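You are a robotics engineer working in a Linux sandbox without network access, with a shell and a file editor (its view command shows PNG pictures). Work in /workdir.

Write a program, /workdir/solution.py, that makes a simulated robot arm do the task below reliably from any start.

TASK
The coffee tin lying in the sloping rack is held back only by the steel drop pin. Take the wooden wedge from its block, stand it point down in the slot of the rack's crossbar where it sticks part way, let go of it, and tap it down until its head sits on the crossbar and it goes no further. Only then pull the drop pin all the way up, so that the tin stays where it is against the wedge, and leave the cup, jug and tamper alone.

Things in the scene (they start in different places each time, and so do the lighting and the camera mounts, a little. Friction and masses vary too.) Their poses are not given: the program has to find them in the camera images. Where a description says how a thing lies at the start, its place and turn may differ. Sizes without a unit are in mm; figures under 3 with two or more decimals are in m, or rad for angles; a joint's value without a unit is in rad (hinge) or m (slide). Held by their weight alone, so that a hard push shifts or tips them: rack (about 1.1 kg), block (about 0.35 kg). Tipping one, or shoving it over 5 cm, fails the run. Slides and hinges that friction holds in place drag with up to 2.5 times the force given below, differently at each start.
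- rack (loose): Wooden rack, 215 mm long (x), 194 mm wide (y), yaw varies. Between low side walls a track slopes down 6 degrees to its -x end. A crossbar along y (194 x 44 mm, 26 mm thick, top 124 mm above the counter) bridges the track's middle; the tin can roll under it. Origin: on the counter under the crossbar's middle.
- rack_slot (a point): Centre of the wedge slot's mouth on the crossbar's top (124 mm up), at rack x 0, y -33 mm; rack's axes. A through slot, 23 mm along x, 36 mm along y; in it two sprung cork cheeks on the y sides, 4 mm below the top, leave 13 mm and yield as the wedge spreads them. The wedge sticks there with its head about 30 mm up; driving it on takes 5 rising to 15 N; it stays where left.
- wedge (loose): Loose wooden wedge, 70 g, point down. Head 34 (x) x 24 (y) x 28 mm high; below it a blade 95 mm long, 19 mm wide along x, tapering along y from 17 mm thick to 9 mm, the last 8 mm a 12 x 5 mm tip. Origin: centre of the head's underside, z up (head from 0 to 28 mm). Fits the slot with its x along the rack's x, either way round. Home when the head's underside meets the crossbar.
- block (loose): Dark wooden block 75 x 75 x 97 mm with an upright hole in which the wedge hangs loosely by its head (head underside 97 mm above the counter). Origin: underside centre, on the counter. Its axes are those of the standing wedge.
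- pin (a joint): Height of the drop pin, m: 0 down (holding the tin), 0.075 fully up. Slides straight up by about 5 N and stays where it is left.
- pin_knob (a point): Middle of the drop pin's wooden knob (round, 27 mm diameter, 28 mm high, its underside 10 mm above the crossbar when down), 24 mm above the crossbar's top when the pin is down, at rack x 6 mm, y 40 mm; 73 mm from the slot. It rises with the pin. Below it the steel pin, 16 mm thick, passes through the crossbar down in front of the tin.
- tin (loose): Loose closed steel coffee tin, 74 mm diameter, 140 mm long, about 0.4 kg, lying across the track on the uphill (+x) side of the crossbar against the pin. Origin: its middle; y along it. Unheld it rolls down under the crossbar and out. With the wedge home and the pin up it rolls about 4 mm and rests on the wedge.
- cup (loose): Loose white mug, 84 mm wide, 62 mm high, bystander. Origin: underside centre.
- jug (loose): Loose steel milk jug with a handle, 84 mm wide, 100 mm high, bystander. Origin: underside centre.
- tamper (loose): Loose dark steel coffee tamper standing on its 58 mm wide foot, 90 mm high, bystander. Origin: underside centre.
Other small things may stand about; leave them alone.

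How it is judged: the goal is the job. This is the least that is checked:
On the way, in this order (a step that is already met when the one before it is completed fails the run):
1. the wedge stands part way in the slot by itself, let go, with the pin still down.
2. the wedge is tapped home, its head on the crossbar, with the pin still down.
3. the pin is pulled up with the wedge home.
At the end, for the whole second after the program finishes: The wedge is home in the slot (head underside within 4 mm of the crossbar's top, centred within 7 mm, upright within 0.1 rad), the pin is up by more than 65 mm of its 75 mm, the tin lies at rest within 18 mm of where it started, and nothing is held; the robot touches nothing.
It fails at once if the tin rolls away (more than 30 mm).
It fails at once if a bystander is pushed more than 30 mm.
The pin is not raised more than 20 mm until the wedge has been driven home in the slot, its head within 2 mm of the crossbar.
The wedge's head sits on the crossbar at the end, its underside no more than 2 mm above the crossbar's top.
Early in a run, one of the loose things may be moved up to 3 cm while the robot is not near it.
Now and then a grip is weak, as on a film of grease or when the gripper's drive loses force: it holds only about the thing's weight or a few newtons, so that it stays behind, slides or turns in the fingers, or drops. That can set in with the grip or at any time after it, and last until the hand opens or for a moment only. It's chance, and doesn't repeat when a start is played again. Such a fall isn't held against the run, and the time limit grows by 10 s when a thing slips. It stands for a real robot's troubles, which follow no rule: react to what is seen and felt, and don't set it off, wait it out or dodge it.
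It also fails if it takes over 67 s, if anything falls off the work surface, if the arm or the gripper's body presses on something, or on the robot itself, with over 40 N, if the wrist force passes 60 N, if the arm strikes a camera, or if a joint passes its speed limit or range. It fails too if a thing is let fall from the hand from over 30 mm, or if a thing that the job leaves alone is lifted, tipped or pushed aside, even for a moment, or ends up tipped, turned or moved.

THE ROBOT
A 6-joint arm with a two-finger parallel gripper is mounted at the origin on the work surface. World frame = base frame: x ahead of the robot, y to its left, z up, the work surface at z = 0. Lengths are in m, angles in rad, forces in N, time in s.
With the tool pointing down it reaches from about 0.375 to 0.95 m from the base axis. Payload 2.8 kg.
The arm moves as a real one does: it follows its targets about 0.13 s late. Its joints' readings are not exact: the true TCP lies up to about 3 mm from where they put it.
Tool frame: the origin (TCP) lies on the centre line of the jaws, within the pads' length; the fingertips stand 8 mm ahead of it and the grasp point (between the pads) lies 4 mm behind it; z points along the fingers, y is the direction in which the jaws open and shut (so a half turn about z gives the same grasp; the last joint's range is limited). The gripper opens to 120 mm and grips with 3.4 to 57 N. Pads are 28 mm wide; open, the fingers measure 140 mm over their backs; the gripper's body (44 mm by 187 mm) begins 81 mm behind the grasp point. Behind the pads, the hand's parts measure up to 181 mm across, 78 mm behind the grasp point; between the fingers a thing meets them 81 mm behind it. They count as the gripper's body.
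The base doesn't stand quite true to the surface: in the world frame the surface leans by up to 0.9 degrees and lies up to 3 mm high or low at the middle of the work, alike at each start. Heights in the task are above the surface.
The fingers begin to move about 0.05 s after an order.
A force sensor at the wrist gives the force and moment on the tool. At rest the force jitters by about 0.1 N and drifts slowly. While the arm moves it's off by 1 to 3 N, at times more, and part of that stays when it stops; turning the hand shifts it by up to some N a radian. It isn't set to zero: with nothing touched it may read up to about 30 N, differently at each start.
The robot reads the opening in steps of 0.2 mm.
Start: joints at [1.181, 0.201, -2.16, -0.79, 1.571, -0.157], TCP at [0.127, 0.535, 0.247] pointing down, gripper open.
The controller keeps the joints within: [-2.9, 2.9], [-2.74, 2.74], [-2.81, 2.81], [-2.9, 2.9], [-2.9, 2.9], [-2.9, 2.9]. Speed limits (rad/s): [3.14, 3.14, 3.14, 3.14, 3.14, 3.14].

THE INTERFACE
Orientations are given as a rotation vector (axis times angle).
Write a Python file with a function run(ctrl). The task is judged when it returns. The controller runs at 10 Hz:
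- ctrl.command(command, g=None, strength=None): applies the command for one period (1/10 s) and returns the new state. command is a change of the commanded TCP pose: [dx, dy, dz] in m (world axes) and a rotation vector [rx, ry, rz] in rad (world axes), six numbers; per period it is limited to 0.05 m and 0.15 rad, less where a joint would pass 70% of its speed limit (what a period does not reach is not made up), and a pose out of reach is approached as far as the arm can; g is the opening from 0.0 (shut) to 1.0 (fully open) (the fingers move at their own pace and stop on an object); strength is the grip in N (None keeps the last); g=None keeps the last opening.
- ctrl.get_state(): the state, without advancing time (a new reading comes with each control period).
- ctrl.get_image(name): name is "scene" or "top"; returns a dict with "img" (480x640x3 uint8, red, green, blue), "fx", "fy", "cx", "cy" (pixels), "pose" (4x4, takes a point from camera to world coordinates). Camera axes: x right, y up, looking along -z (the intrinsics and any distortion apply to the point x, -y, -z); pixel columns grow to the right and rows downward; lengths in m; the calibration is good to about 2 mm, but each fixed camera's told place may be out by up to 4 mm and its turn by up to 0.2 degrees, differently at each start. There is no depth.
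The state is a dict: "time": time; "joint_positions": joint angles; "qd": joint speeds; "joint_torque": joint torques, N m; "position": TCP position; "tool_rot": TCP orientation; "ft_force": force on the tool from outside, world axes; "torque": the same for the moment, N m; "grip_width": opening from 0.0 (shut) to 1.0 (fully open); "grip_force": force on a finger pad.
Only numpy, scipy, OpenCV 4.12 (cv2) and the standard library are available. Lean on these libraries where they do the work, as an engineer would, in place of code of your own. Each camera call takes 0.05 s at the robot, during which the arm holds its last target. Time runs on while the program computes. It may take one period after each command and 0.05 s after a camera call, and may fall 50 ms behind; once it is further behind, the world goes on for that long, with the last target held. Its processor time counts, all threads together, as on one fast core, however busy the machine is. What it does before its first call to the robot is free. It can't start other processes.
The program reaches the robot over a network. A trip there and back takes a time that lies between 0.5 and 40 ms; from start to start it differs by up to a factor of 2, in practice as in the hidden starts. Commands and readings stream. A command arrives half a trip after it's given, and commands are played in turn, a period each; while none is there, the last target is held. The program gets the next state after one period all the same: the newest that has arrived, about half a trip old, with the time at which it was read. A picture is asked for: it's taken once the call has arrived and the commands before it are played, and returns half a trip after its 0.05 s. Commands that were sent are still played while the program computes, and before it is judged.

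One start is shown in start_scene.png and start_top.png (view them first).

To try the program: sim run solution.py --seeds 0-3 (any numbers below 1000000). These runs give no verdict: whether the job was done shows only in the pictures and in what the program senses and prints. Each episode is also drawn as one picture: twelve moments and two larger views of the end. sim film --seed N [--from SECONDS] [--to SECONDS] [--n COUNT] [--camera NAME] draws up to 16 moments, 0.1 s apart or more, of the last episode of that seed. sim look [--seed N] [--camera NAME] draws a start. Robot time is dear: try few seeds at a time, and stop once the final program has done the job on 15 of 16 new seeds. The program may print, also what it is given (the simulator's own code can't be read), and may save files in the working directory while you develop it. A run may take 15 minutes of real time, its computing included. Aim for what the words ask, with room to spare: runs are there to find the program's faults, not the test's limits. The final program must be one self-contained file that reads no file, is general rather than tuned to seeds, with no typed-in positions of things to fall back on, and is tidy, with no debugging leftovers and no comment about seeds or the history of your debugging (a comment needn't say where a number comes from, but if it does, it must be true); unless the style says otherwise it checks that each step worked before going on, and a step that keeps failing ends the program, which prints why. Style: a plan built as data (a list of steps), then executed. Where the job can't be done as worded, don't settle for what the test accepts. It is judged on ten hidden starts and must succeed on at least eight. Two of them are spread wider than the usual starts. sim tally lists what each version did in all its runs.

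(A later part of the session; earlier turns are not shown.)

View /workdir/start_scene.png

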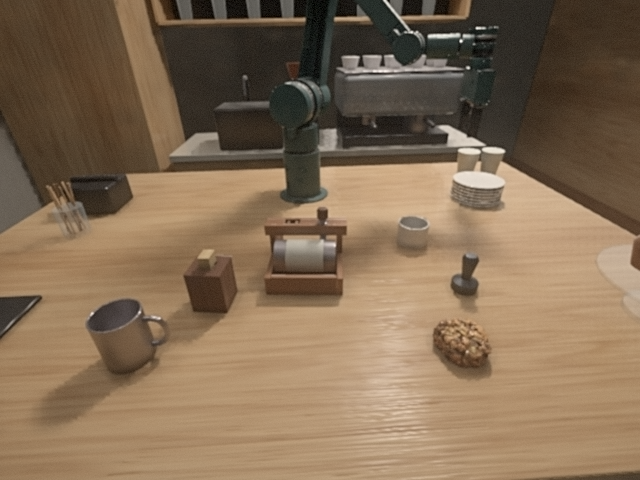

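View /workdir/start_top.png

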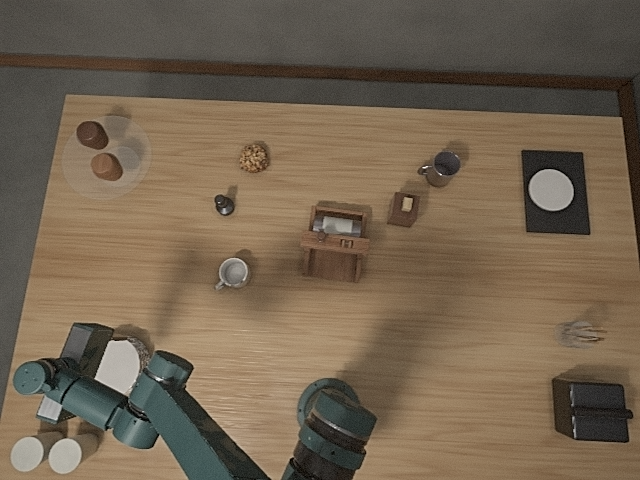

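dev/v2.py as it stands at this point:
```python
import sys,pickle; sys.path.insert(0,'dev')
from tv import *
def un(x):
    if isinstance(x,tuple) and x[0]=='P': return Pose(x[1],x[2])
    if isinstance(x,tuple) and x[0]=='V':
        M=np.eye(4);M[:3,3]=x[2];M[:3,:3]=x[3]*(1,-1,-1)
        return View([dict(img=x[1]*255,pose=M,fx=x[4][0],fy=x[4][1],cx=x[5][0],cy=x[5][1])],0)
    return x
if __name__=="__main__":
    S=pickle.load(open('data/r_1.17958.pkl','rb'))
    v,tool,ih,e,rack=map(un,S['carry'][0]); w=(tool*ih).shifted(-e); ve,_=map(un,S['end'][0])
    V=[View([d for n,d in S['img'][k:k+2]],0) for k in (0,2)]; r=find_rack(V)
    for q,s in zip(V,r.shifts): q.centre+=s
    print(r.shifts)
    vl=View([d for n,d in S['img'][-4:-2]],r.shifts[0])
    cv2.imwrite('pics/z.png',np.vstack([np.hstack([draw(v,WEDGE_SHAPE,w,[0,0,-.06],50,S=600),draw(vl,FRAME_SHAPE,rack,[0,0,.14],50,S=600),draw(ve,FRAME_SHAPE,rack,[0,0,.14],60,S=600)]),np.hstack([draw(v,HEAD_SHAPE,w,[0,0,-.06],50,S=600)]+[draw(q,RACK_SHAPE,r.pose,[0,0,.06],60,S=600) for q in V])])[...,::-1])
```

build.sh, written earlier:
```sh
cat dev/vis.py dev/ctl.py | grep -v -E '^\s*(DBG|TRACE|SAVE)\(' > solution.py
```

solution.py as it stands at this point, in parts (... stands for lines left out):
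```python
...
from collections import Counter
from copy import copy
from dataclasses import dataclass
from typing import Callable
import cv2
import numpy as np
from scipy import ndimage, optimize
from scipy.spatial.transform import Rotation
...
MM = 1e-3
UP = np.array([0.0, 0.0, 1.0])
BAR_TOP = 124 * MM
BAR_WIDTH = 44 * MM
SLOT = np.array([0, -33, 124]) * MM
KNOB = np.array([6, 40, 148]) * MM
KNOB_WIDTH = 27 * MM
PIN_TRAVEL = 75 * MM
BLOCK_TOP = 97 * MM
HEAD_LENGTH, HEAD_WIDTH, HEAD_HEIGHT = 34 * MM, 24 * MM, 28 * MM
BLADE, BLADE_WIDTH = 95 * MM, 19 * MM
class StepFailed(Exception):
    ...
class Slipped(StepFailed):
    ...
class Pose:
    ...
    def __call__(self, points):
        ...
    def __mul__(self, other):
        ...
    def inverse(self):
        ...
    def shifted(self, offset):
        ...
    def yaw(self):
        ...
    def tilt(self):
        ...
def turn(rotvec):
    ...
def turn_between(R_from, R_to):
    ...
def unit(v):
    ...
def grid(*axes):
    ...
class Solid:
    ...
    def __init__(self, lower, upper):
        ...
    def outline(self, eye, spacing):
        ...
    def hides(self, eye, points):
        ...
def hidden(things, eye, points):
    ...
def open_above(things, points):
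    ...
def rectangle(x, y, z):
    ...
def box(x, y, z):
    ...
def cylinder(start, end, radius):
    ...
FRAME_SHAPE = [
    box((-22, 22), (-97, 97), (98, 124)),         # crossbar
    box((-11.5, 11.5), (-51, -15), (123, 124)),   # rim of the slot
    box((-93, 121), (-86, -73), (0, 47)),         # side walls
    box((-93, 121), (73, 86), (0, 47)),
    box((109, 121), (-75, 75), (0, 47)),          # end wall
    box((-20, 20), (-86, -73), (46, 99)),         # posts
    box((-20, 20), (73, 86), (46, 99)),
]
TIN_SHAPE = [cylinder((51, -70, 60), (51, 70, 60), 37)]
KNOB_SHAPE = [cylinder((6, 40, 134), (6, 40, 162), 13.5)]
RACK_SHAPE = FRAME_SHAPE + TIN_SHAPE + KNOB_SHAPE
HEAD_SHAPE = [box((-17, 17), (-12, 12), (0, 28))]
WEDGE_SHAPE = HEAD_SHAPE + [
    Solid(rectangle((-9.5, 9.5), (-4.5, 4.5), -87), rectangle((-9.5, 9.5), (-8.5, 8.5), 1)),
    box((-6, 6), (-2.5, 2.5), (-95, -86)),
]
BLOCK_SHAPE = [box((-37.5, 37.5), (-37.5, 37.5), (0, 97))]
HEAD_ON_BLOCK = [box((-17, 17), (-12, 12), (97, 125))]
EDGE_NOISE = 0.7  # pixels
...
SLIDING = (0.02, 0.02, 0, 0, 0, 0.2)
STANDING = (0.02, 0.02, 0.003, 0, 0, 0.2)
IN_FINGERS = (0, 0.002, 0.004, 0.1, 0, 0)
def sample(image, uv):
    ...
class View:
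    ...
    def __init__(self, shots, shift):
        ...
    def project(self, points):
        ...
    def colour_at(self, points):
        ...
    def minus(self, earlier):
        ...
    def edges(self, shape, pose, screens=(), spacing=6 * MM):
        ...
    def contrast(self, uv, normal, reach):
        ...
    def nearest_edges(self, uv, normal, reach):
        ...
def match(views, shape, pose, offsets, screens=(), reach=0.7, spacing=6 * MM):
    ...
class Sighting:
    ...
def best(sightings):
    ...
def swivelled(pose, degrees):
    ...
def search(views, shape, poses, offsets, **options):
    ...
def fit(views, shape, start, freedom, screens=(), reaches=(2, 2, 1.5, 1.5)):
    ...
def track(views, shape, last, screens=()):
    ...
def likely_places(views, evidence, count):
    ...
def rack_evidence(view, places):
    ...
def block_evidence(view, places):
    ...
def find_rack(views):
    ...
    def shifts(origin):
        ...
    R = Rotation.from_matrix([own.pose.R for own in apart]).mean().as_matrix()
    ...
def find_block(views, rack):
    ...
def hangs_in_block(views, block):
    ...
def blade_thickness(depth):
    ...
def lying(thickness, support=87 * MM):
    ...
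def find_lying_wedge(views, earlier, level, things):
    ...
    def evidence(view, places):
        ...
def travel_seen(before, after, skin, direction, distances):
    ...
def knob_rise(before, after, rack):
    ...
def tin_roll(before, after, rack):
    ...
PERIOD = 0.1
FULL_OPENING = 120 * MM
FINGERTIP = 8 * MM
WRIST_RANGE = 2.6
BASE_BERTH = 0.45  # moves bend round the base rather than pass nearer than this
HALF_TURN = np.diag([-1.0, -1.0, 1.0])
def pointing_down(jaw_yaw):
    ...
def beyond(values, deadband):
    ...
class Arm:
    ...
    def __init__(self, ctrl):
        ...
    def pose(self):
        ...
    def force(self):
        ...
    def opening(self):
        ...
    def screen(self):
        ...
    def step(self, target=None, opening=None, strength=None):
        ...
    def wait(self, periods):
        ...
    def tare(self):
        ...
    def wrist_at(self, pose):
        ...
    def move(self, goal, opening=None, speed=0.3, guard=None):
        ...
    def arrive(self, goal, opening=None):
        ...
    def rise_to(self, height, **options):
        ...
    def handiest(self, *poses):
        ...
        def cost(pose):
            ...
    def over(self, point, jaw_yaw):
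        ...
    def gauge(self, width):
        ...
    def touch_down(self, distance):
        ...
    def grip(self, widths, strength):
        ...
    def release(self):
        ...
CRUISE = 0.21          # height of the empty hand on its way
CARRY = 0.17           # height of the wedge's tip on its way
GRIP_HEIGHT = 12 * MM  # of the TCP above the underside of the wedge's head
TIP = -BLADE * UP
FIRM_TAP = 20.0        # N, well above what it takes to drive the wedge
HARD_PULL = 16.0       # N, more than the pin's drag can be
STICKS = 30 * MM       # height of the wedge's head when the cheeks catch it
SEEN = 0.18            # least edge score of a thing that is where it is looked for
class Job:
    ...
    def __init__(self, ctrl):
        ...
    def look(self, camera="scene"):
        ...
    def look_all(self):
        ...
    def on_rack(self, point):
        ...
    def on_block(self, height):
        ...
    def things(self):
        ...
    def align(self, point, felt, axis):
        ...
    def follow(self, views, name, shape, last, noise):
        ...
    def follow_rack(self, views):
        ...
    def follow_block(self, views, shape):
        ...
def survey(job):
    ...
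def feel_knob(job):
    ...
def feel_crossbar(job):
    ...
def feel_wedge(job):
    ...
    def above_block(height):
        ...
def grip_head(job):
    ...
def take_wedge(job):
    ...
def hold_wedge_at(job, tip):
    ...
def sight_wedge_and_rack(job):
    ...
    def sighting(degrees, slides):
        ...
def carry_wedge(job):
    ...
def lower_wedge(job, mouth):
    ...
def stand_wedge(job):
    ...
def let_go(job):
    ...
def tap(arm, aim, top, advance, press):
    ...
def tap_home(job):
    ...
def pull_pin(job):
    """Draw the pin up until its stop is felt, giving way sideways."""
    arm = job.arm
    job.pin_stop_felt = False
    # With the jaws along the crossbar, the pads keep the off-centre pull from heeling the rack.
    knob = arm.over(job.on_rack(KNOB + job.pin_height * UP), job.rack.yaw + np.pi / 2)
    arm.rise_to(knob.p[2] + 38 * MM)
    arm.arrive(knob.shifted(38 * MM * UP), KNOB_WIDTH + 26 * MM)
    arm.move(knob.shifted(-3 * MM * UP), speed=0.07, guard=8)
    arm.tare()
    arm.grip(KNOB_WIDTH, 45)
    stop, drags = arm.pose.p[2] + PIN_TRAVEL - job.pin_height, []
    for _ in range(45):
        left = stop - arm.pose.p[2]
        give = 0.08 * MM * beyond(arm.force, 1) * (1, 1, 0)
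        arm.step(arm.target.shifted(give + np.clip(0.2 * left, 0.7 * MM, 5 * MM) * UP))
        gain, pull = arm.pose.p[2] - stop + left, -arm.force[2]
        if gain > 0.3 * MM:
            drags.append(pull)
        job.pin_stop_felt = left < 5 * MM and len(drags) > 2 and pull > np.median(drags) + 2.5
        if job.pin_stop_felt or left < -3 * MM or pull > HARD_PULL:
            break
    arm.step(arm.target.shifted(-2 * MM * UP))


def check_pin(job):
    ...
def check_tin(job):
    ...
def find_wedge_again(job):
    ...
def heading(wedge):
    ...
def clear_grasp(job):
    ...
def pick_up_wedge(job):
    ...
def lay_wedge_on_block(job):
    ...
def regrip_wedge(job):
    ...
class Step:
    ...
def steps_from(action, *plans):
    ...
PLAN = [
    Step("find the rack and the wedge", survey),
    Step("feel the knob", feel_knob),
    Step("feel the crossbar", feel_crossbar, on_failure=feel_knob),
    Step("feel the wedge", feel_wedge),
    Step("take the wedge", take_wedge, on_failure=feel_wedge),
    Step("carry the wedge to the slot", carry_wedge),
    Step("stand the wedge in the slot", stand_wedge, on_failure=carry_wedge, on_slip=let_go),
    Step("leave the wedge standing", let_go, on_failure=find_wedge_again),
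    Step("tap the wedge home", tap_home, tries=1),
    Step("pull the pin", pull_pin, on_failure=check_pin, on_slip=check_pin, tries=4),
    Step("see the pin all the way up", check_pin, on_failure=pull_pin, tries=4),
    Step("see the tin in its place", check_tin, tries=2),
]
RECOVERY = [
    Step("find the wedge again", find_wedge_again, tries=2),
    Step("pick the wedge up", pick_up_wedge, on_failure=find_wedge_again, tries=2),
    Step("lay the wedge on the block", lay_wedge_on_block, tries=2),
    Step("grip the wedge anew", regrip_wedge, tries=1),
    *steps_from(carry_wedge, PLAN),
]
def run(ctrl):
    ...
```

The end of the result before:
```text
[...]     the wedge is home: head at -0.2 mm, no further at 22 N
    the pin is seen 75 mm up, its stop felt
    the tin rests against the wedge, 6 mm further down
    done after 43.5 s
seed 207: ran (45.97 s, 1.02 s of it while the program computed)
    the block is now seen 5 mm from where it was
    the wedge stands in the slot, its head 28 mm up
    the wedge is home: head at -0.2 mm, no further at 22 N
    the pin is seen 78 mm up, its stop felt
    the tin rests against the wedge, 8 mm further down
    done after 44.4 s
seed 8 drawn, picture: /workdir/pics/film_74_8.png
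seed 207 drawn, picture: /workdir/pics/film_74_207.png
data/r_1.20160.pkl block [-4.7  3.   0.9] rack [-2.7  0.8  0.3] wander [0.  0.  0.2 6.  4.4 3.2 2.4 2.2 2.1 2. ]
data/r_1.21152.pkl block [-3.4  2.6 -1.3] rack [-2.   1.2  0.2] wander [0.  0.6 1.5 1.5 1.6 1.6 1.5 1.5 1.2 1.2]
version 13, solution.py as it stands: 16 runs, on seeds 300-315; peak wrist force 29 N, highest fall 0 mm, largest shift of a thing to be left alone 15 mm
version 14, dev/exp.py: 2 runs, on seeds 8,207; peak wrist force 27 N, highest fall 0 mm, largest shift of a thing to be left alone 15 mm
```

```bash
cd /workdir; (cat dev/vis.py dev/ctl.py dev/dbg.py; echo "VERBOSE=0
PLAN=PLAN[:5]") > dev/exp.py; sim run dev/exp.py --seeds 207 | grep -E '^seed'
(cat dev/vis.py dev/ctl.py dev/dbg.py; cat <<'E'
VERBOSE=1
def aside(job):
    job.arm.arrive(job.arm.over(np.array([.3,.45,.3]),job.rack.yaw+np.pi/2)); SAVE('fin',*job.look_all(),*job.first_views,job.rack)
PLAN.append(Step('aside',aside))
E
) > dev/exp.py; sim run dev/exp.py --seeds 207 > dev/log6.txt; sim tally | tail -3
cat > dev/v8.py <<'E'
import sys,glob; sys.path.insert(0,'dev')
from v2 import *
S=pickle.load(open('data/r_1.20160.pkl','rb')); a,b,c,d,rack=map(un,S['fin'][0])
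x=np.arange(60,130,.5); P=rack(grid(x*MM,np.arange(-10,20,2)*MM,[.073])[:,:,0])
for v in(d,b):
    p=v.colour_at(P)[...,0].mean(1); g=np.gradient(ndimage.gaussian_filter1d(p,2)); print('tin far edge',x[g.argmin()],'wall',x[g.argmax()])
cv2.imwrite('pics/z.png',np.vstack([np.hstack([draw(v,TIN_SHAPE+FRAME_SHAPE[:1],rack,[0.02,0,.09],k,S=640) for v,k in ((d,42),(b,42),(a,60))]),np.hstack([np.clip(128+700*(p.rgb-q.rgb),0,255).astype(np.uint8) for p,q in((b,d),(a,c),(a,a))])])[...,::-1])
E
python3 dev/v8.py
```

View /workdir/pics/z.png

```text
seed 207: ran (23.12 s, 0.85 s of it while the program computed)
seed 207 drawn, picture: /workdir/pics/film_75_207.png
version 14, dev/exp.py: 2 runs, on seeds 8,207; peak wrist force 27 N, highest fall 0 mm, largest shift of a thing to be left alone 15 mm
version 15, dev/exp.py: 1 runs, on seeds 207; peak wrist force 11 N, highest fall 0 mm, largest shift of a thing to be left alone 6 mm
version 16, dev/exp.py: 1 runs, on seeds 207; peak wrist force 26 N, highest fall 0 mm, largest shift of a thing to be left alone 14 mm
tin far edge 85.5 wall 100.0
tin far edge 76.0 wall 97.5
```

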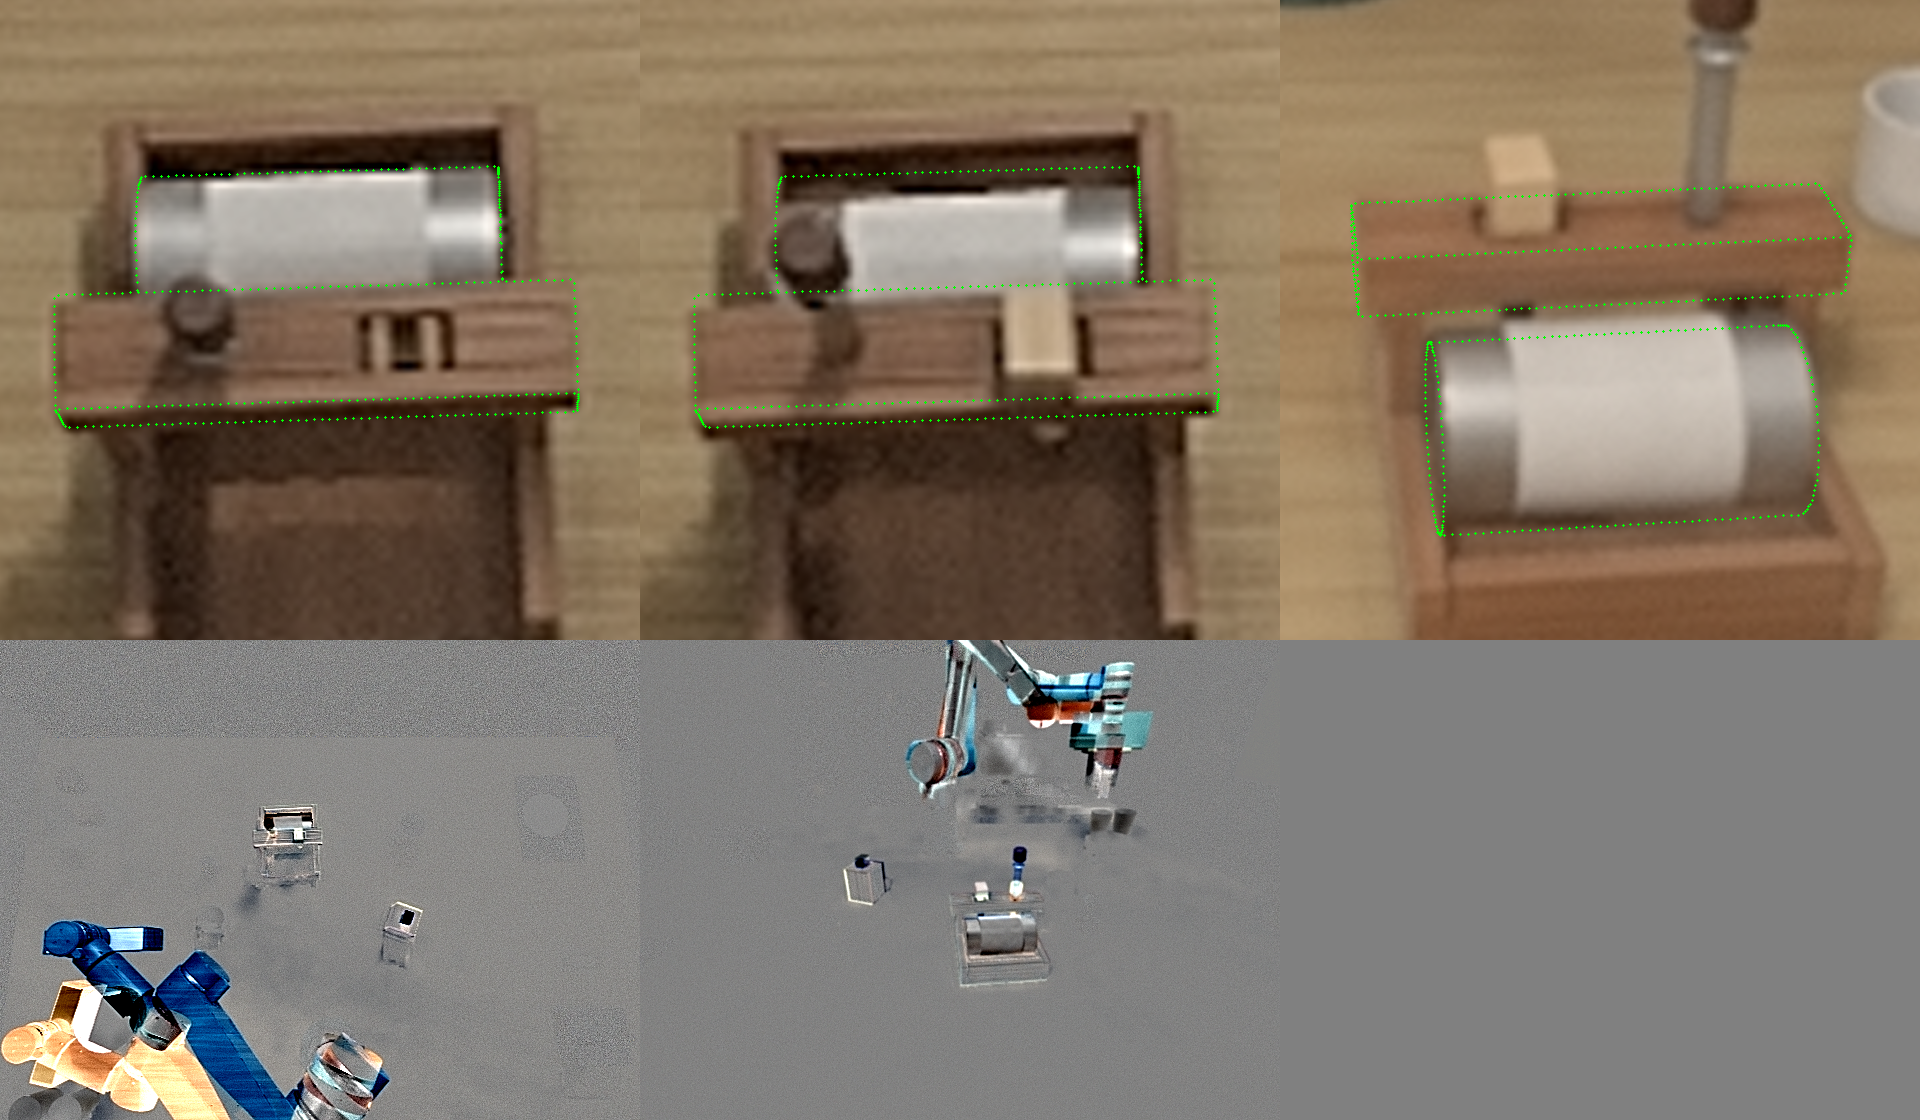

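```bash
cd /workdir; python3 - <<'E'
import pickle,numpy as np
np.set_printoptions(precision=1,suppress=True)
st=pickle.load(open('data/r_1.20160.pkl','rb'))['st']
K=[i for i,s in enumerate(st) if s['grip_force']>25 and abs(s['grip_width']*120-26.5)<2]
for s in st[K[0]-3:K[-1]+3]: print((s['position']-st[K[0]-3]['position'])*1e3,s['ft_force']-st[K[0]-3]['ft_force'])
E
```

```text
[0. 0. 0.] [0. 0. 0.]
[-0.1  0.  -0. ] [-0.2 -0.1  0.1]
[-0.1 -0.1 -0.1] [-0.4 -0.3  0.2]
[-0.  -1.2 -0.1] [-0.4 -3.3  0.6]
[-0.  -1.1 -0.1] [-0.6 -3.5  1. ]
[-0.  -1.1 -0.1] [-0.5 -4.4  1. ]
[-0.  -1.1 -0.1] [-0.6 -5.   1. ]
[-0.3 -0.9 -0.1] [ 4.7 -3.4 -4.4]
[-4.7  0.8  0.9] [ -0.1   0.2 -10.2]
[-4.6  0.8  7.5] [ 0.5 -0.7 -8.6]
[-4.4  0.8 13.7] [-0.6 -0.1 -8.9]
[-3.4  1.1 20.2] [-2.  -0.2 -8.7]
[-2.1  0.9 26.6] [-1.5  0.3 -8.5]
[-1.4  0.7 32.4] [-1.5  0.2 -8.8]
[-1.1  0.6 37.7] [-2.   0.7 -9.1]
[-0.8  0.6 43. ] [-2.   0.5 -8.9]
[-0.7  0.5 48.2] [-2.2  1.1 -8.7]
[-0.6  0.5 53.3] [-2.4  0.9 -8.8]
[-0.6  0.5 58.3] [-2.3  0.5 -8.8]
[-0.5  0.4 62.9] [-1.3  1.2 -9. ]
[-0.5  0.4 66.6] [-1.2  1.2 -8.3]
[-0.6  0.4 69.2] [-1.   0.8 -8.6]
[-0.6  0.3 71. ] [-1.3  0.9 -8.6]
[-0.6 -0.1 72.1] [-0.9  1.3 -8.2]
[-0.6 -0.2 73. ] [-0.9  1.3 -8.7]
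[-0.5 -0.3 73.7] [-0.8  1.5 -8.6]
[-0.6 -0.3 74.4] [-1.1  1.8 -8.7]
[-0.6 -0.3 75.1] [-1.5  1.6 -9. ]
[-0.5 -0.4 75.8] [-1.5  1.8 -8.7]
[-0.8 -0.8 76. ] [  0.3   0.5 -11.9]
[-1.  -1.  76.1] [  0.3  -0.1 -12.8]
[ 0.3 -0.6 77.8] [-0.9  2.4 -1.8]
[ 2.2 -1.2 79.7] [ 0.6 -0.7  0.1]
```

```bash
cd /workdir; python3 - <<'E'
def sub(a,b):
    global s
    assert a in s,a; s=s.replace(a,b)
s=open('dev/ctl.py').read()
sub('''    for _ in range(45):
        left = stop''','''    # The arm sways toward its base as it sets off, which would drag the rack: lean against that.
    leans = np.diff(np.interp(range(46), [0, 2, 4, 8], [0, 3.5 * MM, 3.5 * MM, 0]))
    for lean in leans:
        left = stop''')
sub("        give = 0.08 * MM * beyond(arm.force, 1) * (1, 1, 0)\n","        give = (0.08 * MM * beyond(arm.force, 1) + lean * unit(knob.p)) * (1, 1, 0)\n")
open('dev/ctl.py','w').write(s)
E
sh dev/build.sh; awk 'length>110' solution.py; grep -n -i -E 'seed|DBG|TRACE|pickle|open\(' solution.py; sim run solution.py --seeds 400-403 | tee dev/f4.txt | grep -v -E 'drawn|printed'; sim tally | tail -1
```

```text
seed 400: ran (46.09 s, 1.06 s of it while the program computed)
  peaks (forces smoothed over 0.04 s; joint_speed as a share of its limit): {'wrist_N': 22.53, 'joint_speed': 0.47}
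    the wedge stands in the slot, its head 29 mm up
    the wedge is home: head at -0.2 mm, no further at 20 N
    the pin is seen 76 mm up, its stop felt
    the tin rests against the wedge, 6 mm further down
    done after 44.6 s
seed 401: ran (44.98 s, 1.03 s of it while the program computed)
  peaks (forces smoothed over 0.04 s; joint_speed as a share of its limit): {'wrist_N': 24.44, 'joint_speed': 0.44}
    the wedge stands in the slot, its head 28 mm up
    the wedge is home: head at -0.2 mm, no further at 24 N
    the pin is seen 76 mm up, its stop felt
    the tin rests against the wedge, 5 mm further down
    done after 43.4 s
seed 402: ran (43.98 s, 1.0 s of it while the program computed)
  peaks (forces smoothed over 0.04 s; joint_speed as a share of its limit): {'wrist_N': 21.14, 'joint_speed': 0.48}
    the wedge stands in the slot, its head 29 mm up
    the wedge is home: head at -0.2 mm, no further at 21 N
    the pin is seen 75 mm up, its stop felt
    the tin rests against the wedge, 5 mm further down
    done after 42.4 s
seed 403: ran (47.25 s, 1.11 s of it while the program computed)
  peaks (forces smoothed over 0.04 s; joint_speed as a share of its limit): {'wrist_N': 21.02, 'joint_speed': 0.44}
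    the wedge stands in the slot, its head 29 mm up
    the wedge is home: head at -0.2 mm, no further at 21 N
    the pin is seen 77 mm up, its stop felt
    the tin rests against the wedge, 6 mm further down
    done after 45.7 s
4 run
version 17, solution.py as it stands: 4 runs, on seeds 400-403; peak wrist force 24 N, highest fall 0 mm, largest shift of a thing to be left alone 13 mm
```

```bash
cd /workdir; sim run solution.py --seeds 404-415 | tee dev/f5.txt | grep -v -E 'drawn|printed'; sim tally | tail -1; python3 -c "
import cv2,re,numpy as np
F=re.findall(r'picture: (\S+)',open('dev/f4.txt').read()+open('dev/f5.txt').read()); print(len(F))
I=[cv2.resize(cv2.imread(f)[810:1050,700:1100],None,fx=1.3,fy=1.3,interpolation=cv2.INTER_CUBIC) for f in F]; I+=[I[0]*0]*16
cv2.imwrite('pics/z.png',np.vstack([np.hstack(I[r*4:r*4+4]) for r in range(4)]))"
```

View /workdir/pics/z.png

```text
seed 404: ran (46.68 s, 1.12 s of it while the program computed)
  peaks (forces smoothed over 0.04 s; joint_speed as a share of its limit): {'wrist_N': 22.02, 'joint_speed': 0.6}
    the wedge stands in the slot, its head 29 mm up
    the wedge is home: head at -0.2 mm, no further at 20 N
    the pin is seen 75 mm up, its stop felt
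    the tin rests against the wedge, 6 mm further down
    done after 45.1 s
seed 405: ran (44.39 s, 1.05 s of it while the program computed)
  peaks (forces smoothed over 0.04 s; joint_speed as a share of its limit): {'wrist_N': 24.96, 'joint_speed': 0.55}
    the wedge stands in the slot, its head 28 mm up
    the wedge is home: head at -0.2 mm, no further at 23 N
    the pin is seen 75 mm up, its stop felt
    the tin rests against the wedge, 7 mm further down
    done after 42.9 s
seed 406: ran (45.57 s, 1.12 s of it while the program computed)
  peaks (forces smoothed over 0.04 s; joint_speed as a share of its limit): {'wrist_N': 21.98, 'joint_speed': 0.53}
    the wedge stands in the slot, its head 29 mm up
    the wedge is home: head at -0.2 mm, no further at 21 N
    the pin is seen 76 mm up, its stop felt
    the tin rests against the wedge, 6 mm further down
    done after 44.0 s
seed 407: ran (45.66 s, 1.07 s of it while the program computed)
  peaks (forces smoothed over 0.04 s; joint_speed as a share of its limit): {'wrist_N': 23.84, 'joint_speed': 0.47}
    weak grip: 16 N of 52 N
    the wedge stands in the slot, its head 28 mm up
    the wedge is home: head at -0.2 mm, no further at 22 N
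    the pin is seen 75 mm up, its stop felt
    the tin rests against the wedge, 6 mm further down
    done after 44.1 s
seed 408: ran (45.21 s, 1.05 s of it while the program computed)
  peaks (forces smoothed over 0.04 s; joint_speed as a share of its limit): {'wrist_N': 23.5, 'joint_speed': 0.47}
    the wedge stands in the slot, its head 28 mm up
    the wedge is home: head at -0.2 mm, no further at 23 N
    the pin is seen 76 mm up, its stop felt
    the tin rests against the wedge, 7 mm further down
    done after 43.7 s
seed 409: ran (46.99 s, 1.02 s of it while the program computed)
  peaks (forces smoothed over 0.04 s; joint_speed as a share of its limit): {'wrist_N': 22.63, 'joint_speed': 0.57}
    the wedge stands in the slot, its head 29 mm up
    the wedge is home: head at -0.2 mm, no further at 21 N
    the pin is seen 76 mm up, its stop felt
    the tin rests against the wedge, 5 mm further down
    done after 45.5 s
seed 410: ran (45.23 s, 1.04 s of it while the program computed)
  peaks (forces smoothed over 0.04 s; joint_speed as a share of its limit): {'wrist_N': 26.57, 'joint_speed': 0.47}
    the wedge stands in the slot, its head 28 mm up
    the wedge is home: head at -0.2 mm, no further at 25 N
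    the pin is seen 78 mm up, its stop felt
    the tin rests against the wedge, 5 mm further down
    done after 43.7 s
seed 411: ran (46.28 s, 1.12 s of it while the program computed)
  peaks (forces smoothed over 0.04 s; joint_speed as a share of its limit): {'wrist_N': 23.34, 'joint_speed': 0.6}
    the wedge stands in the slot, its head 29 mm up
    the wedge is home: head at -0.2 mm, no further at 23 N
    the pin is seen 75 mm up, its stop felt
    the tin rests against the wedge, 6 mm further down
    done after 44.7 s
seed 412: ran (45.32 s, 1.08 s of it while the program computed)
  peaks (forces smoothed over 0.04 s; joint_speed as a share of its limit): {'wrist_N': 21.22, 'joint_speed': 0.47}
    the wedge stands in the slot, its head 27 mm up
    the wedge is home: head at -0.2 mm, no further at 21 N
    the pin is seen 74 mm up, its stop felt
    the tin rests against the wedge, 6 mm further down
    done after 43.8 s
seed 413: ran (44.72 s, 1.04 s of it while the program computed)
  peaks (forces smoothed over 0.04 s; joint_speed as a share of its limit): {'wrist_N': 24.23, 'joint_speed': 0.53}
    the wedge stands in the slot, its head 29 mm up
    the wedge is home: head at -0.1 mm, no further at 23 N
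    the pin is seen 74 mm up, its stop felt
    the tin rests against the wedge, 6 mm further down
    done after 43.2 s
seed 414: ran (46.7 s, 1.02 s of it while the program computed)
  peaks (forces smoothed over 0.04 s; joint_speed as a share of its limit): {'wrist_N': 23.81, 'joint_speed': 0.47}
    the wedge stands in the slot, its head 28 mm up
    the wedge is home: head at -0.3 mm, no further at 21 N
    the pin is seen 75 mm up, its stop felt
    the tin rests against the wedge, 5 mm further down
    done after 45.2 s
seed 415: ran (44.33 s, 1.06 s of it while the program computed)
  peaks (forces smoothed over 0.04 s; joint_speed as a share of its limit): {'wrist_N': 21.74, 'joint_speed': 0.56}
    the wedge stands in the slot, its head 28 mm up
    the wedge is home: head at -0.1 mm, no further at 20 N
    the pin is seen 74 mm up, its stop felt
    the tin rests against the wedge, 7 mm further down
    done after 42.8 s
12 run
version 17, solution.py as it stands: 16 runs, on seeds 400-415; peak wrist force 27 N, highest fall 0 mm, largest shift of a thing to be left alone 14 mm
16
```

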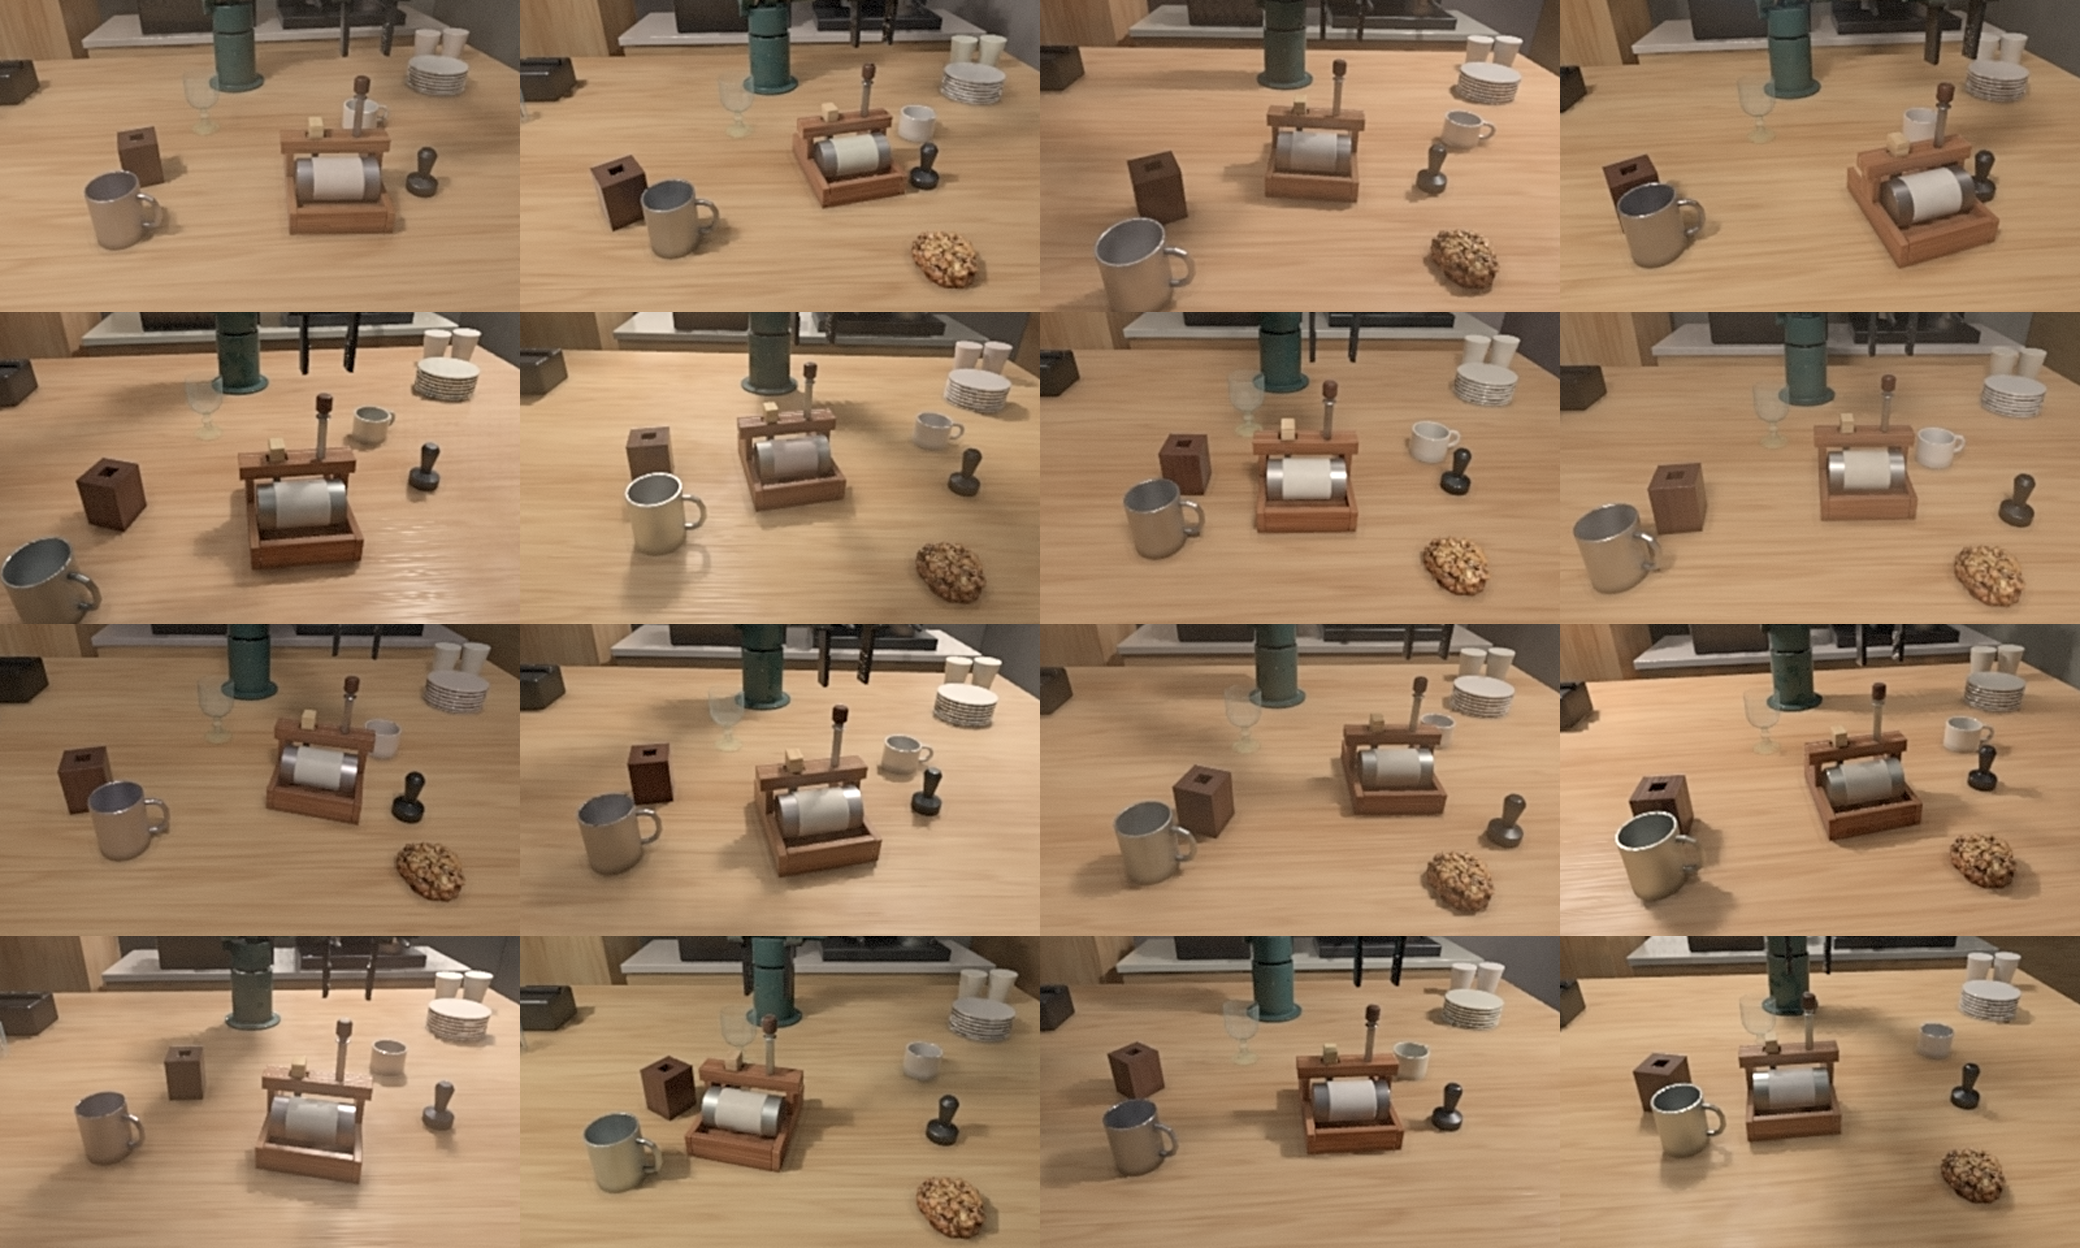

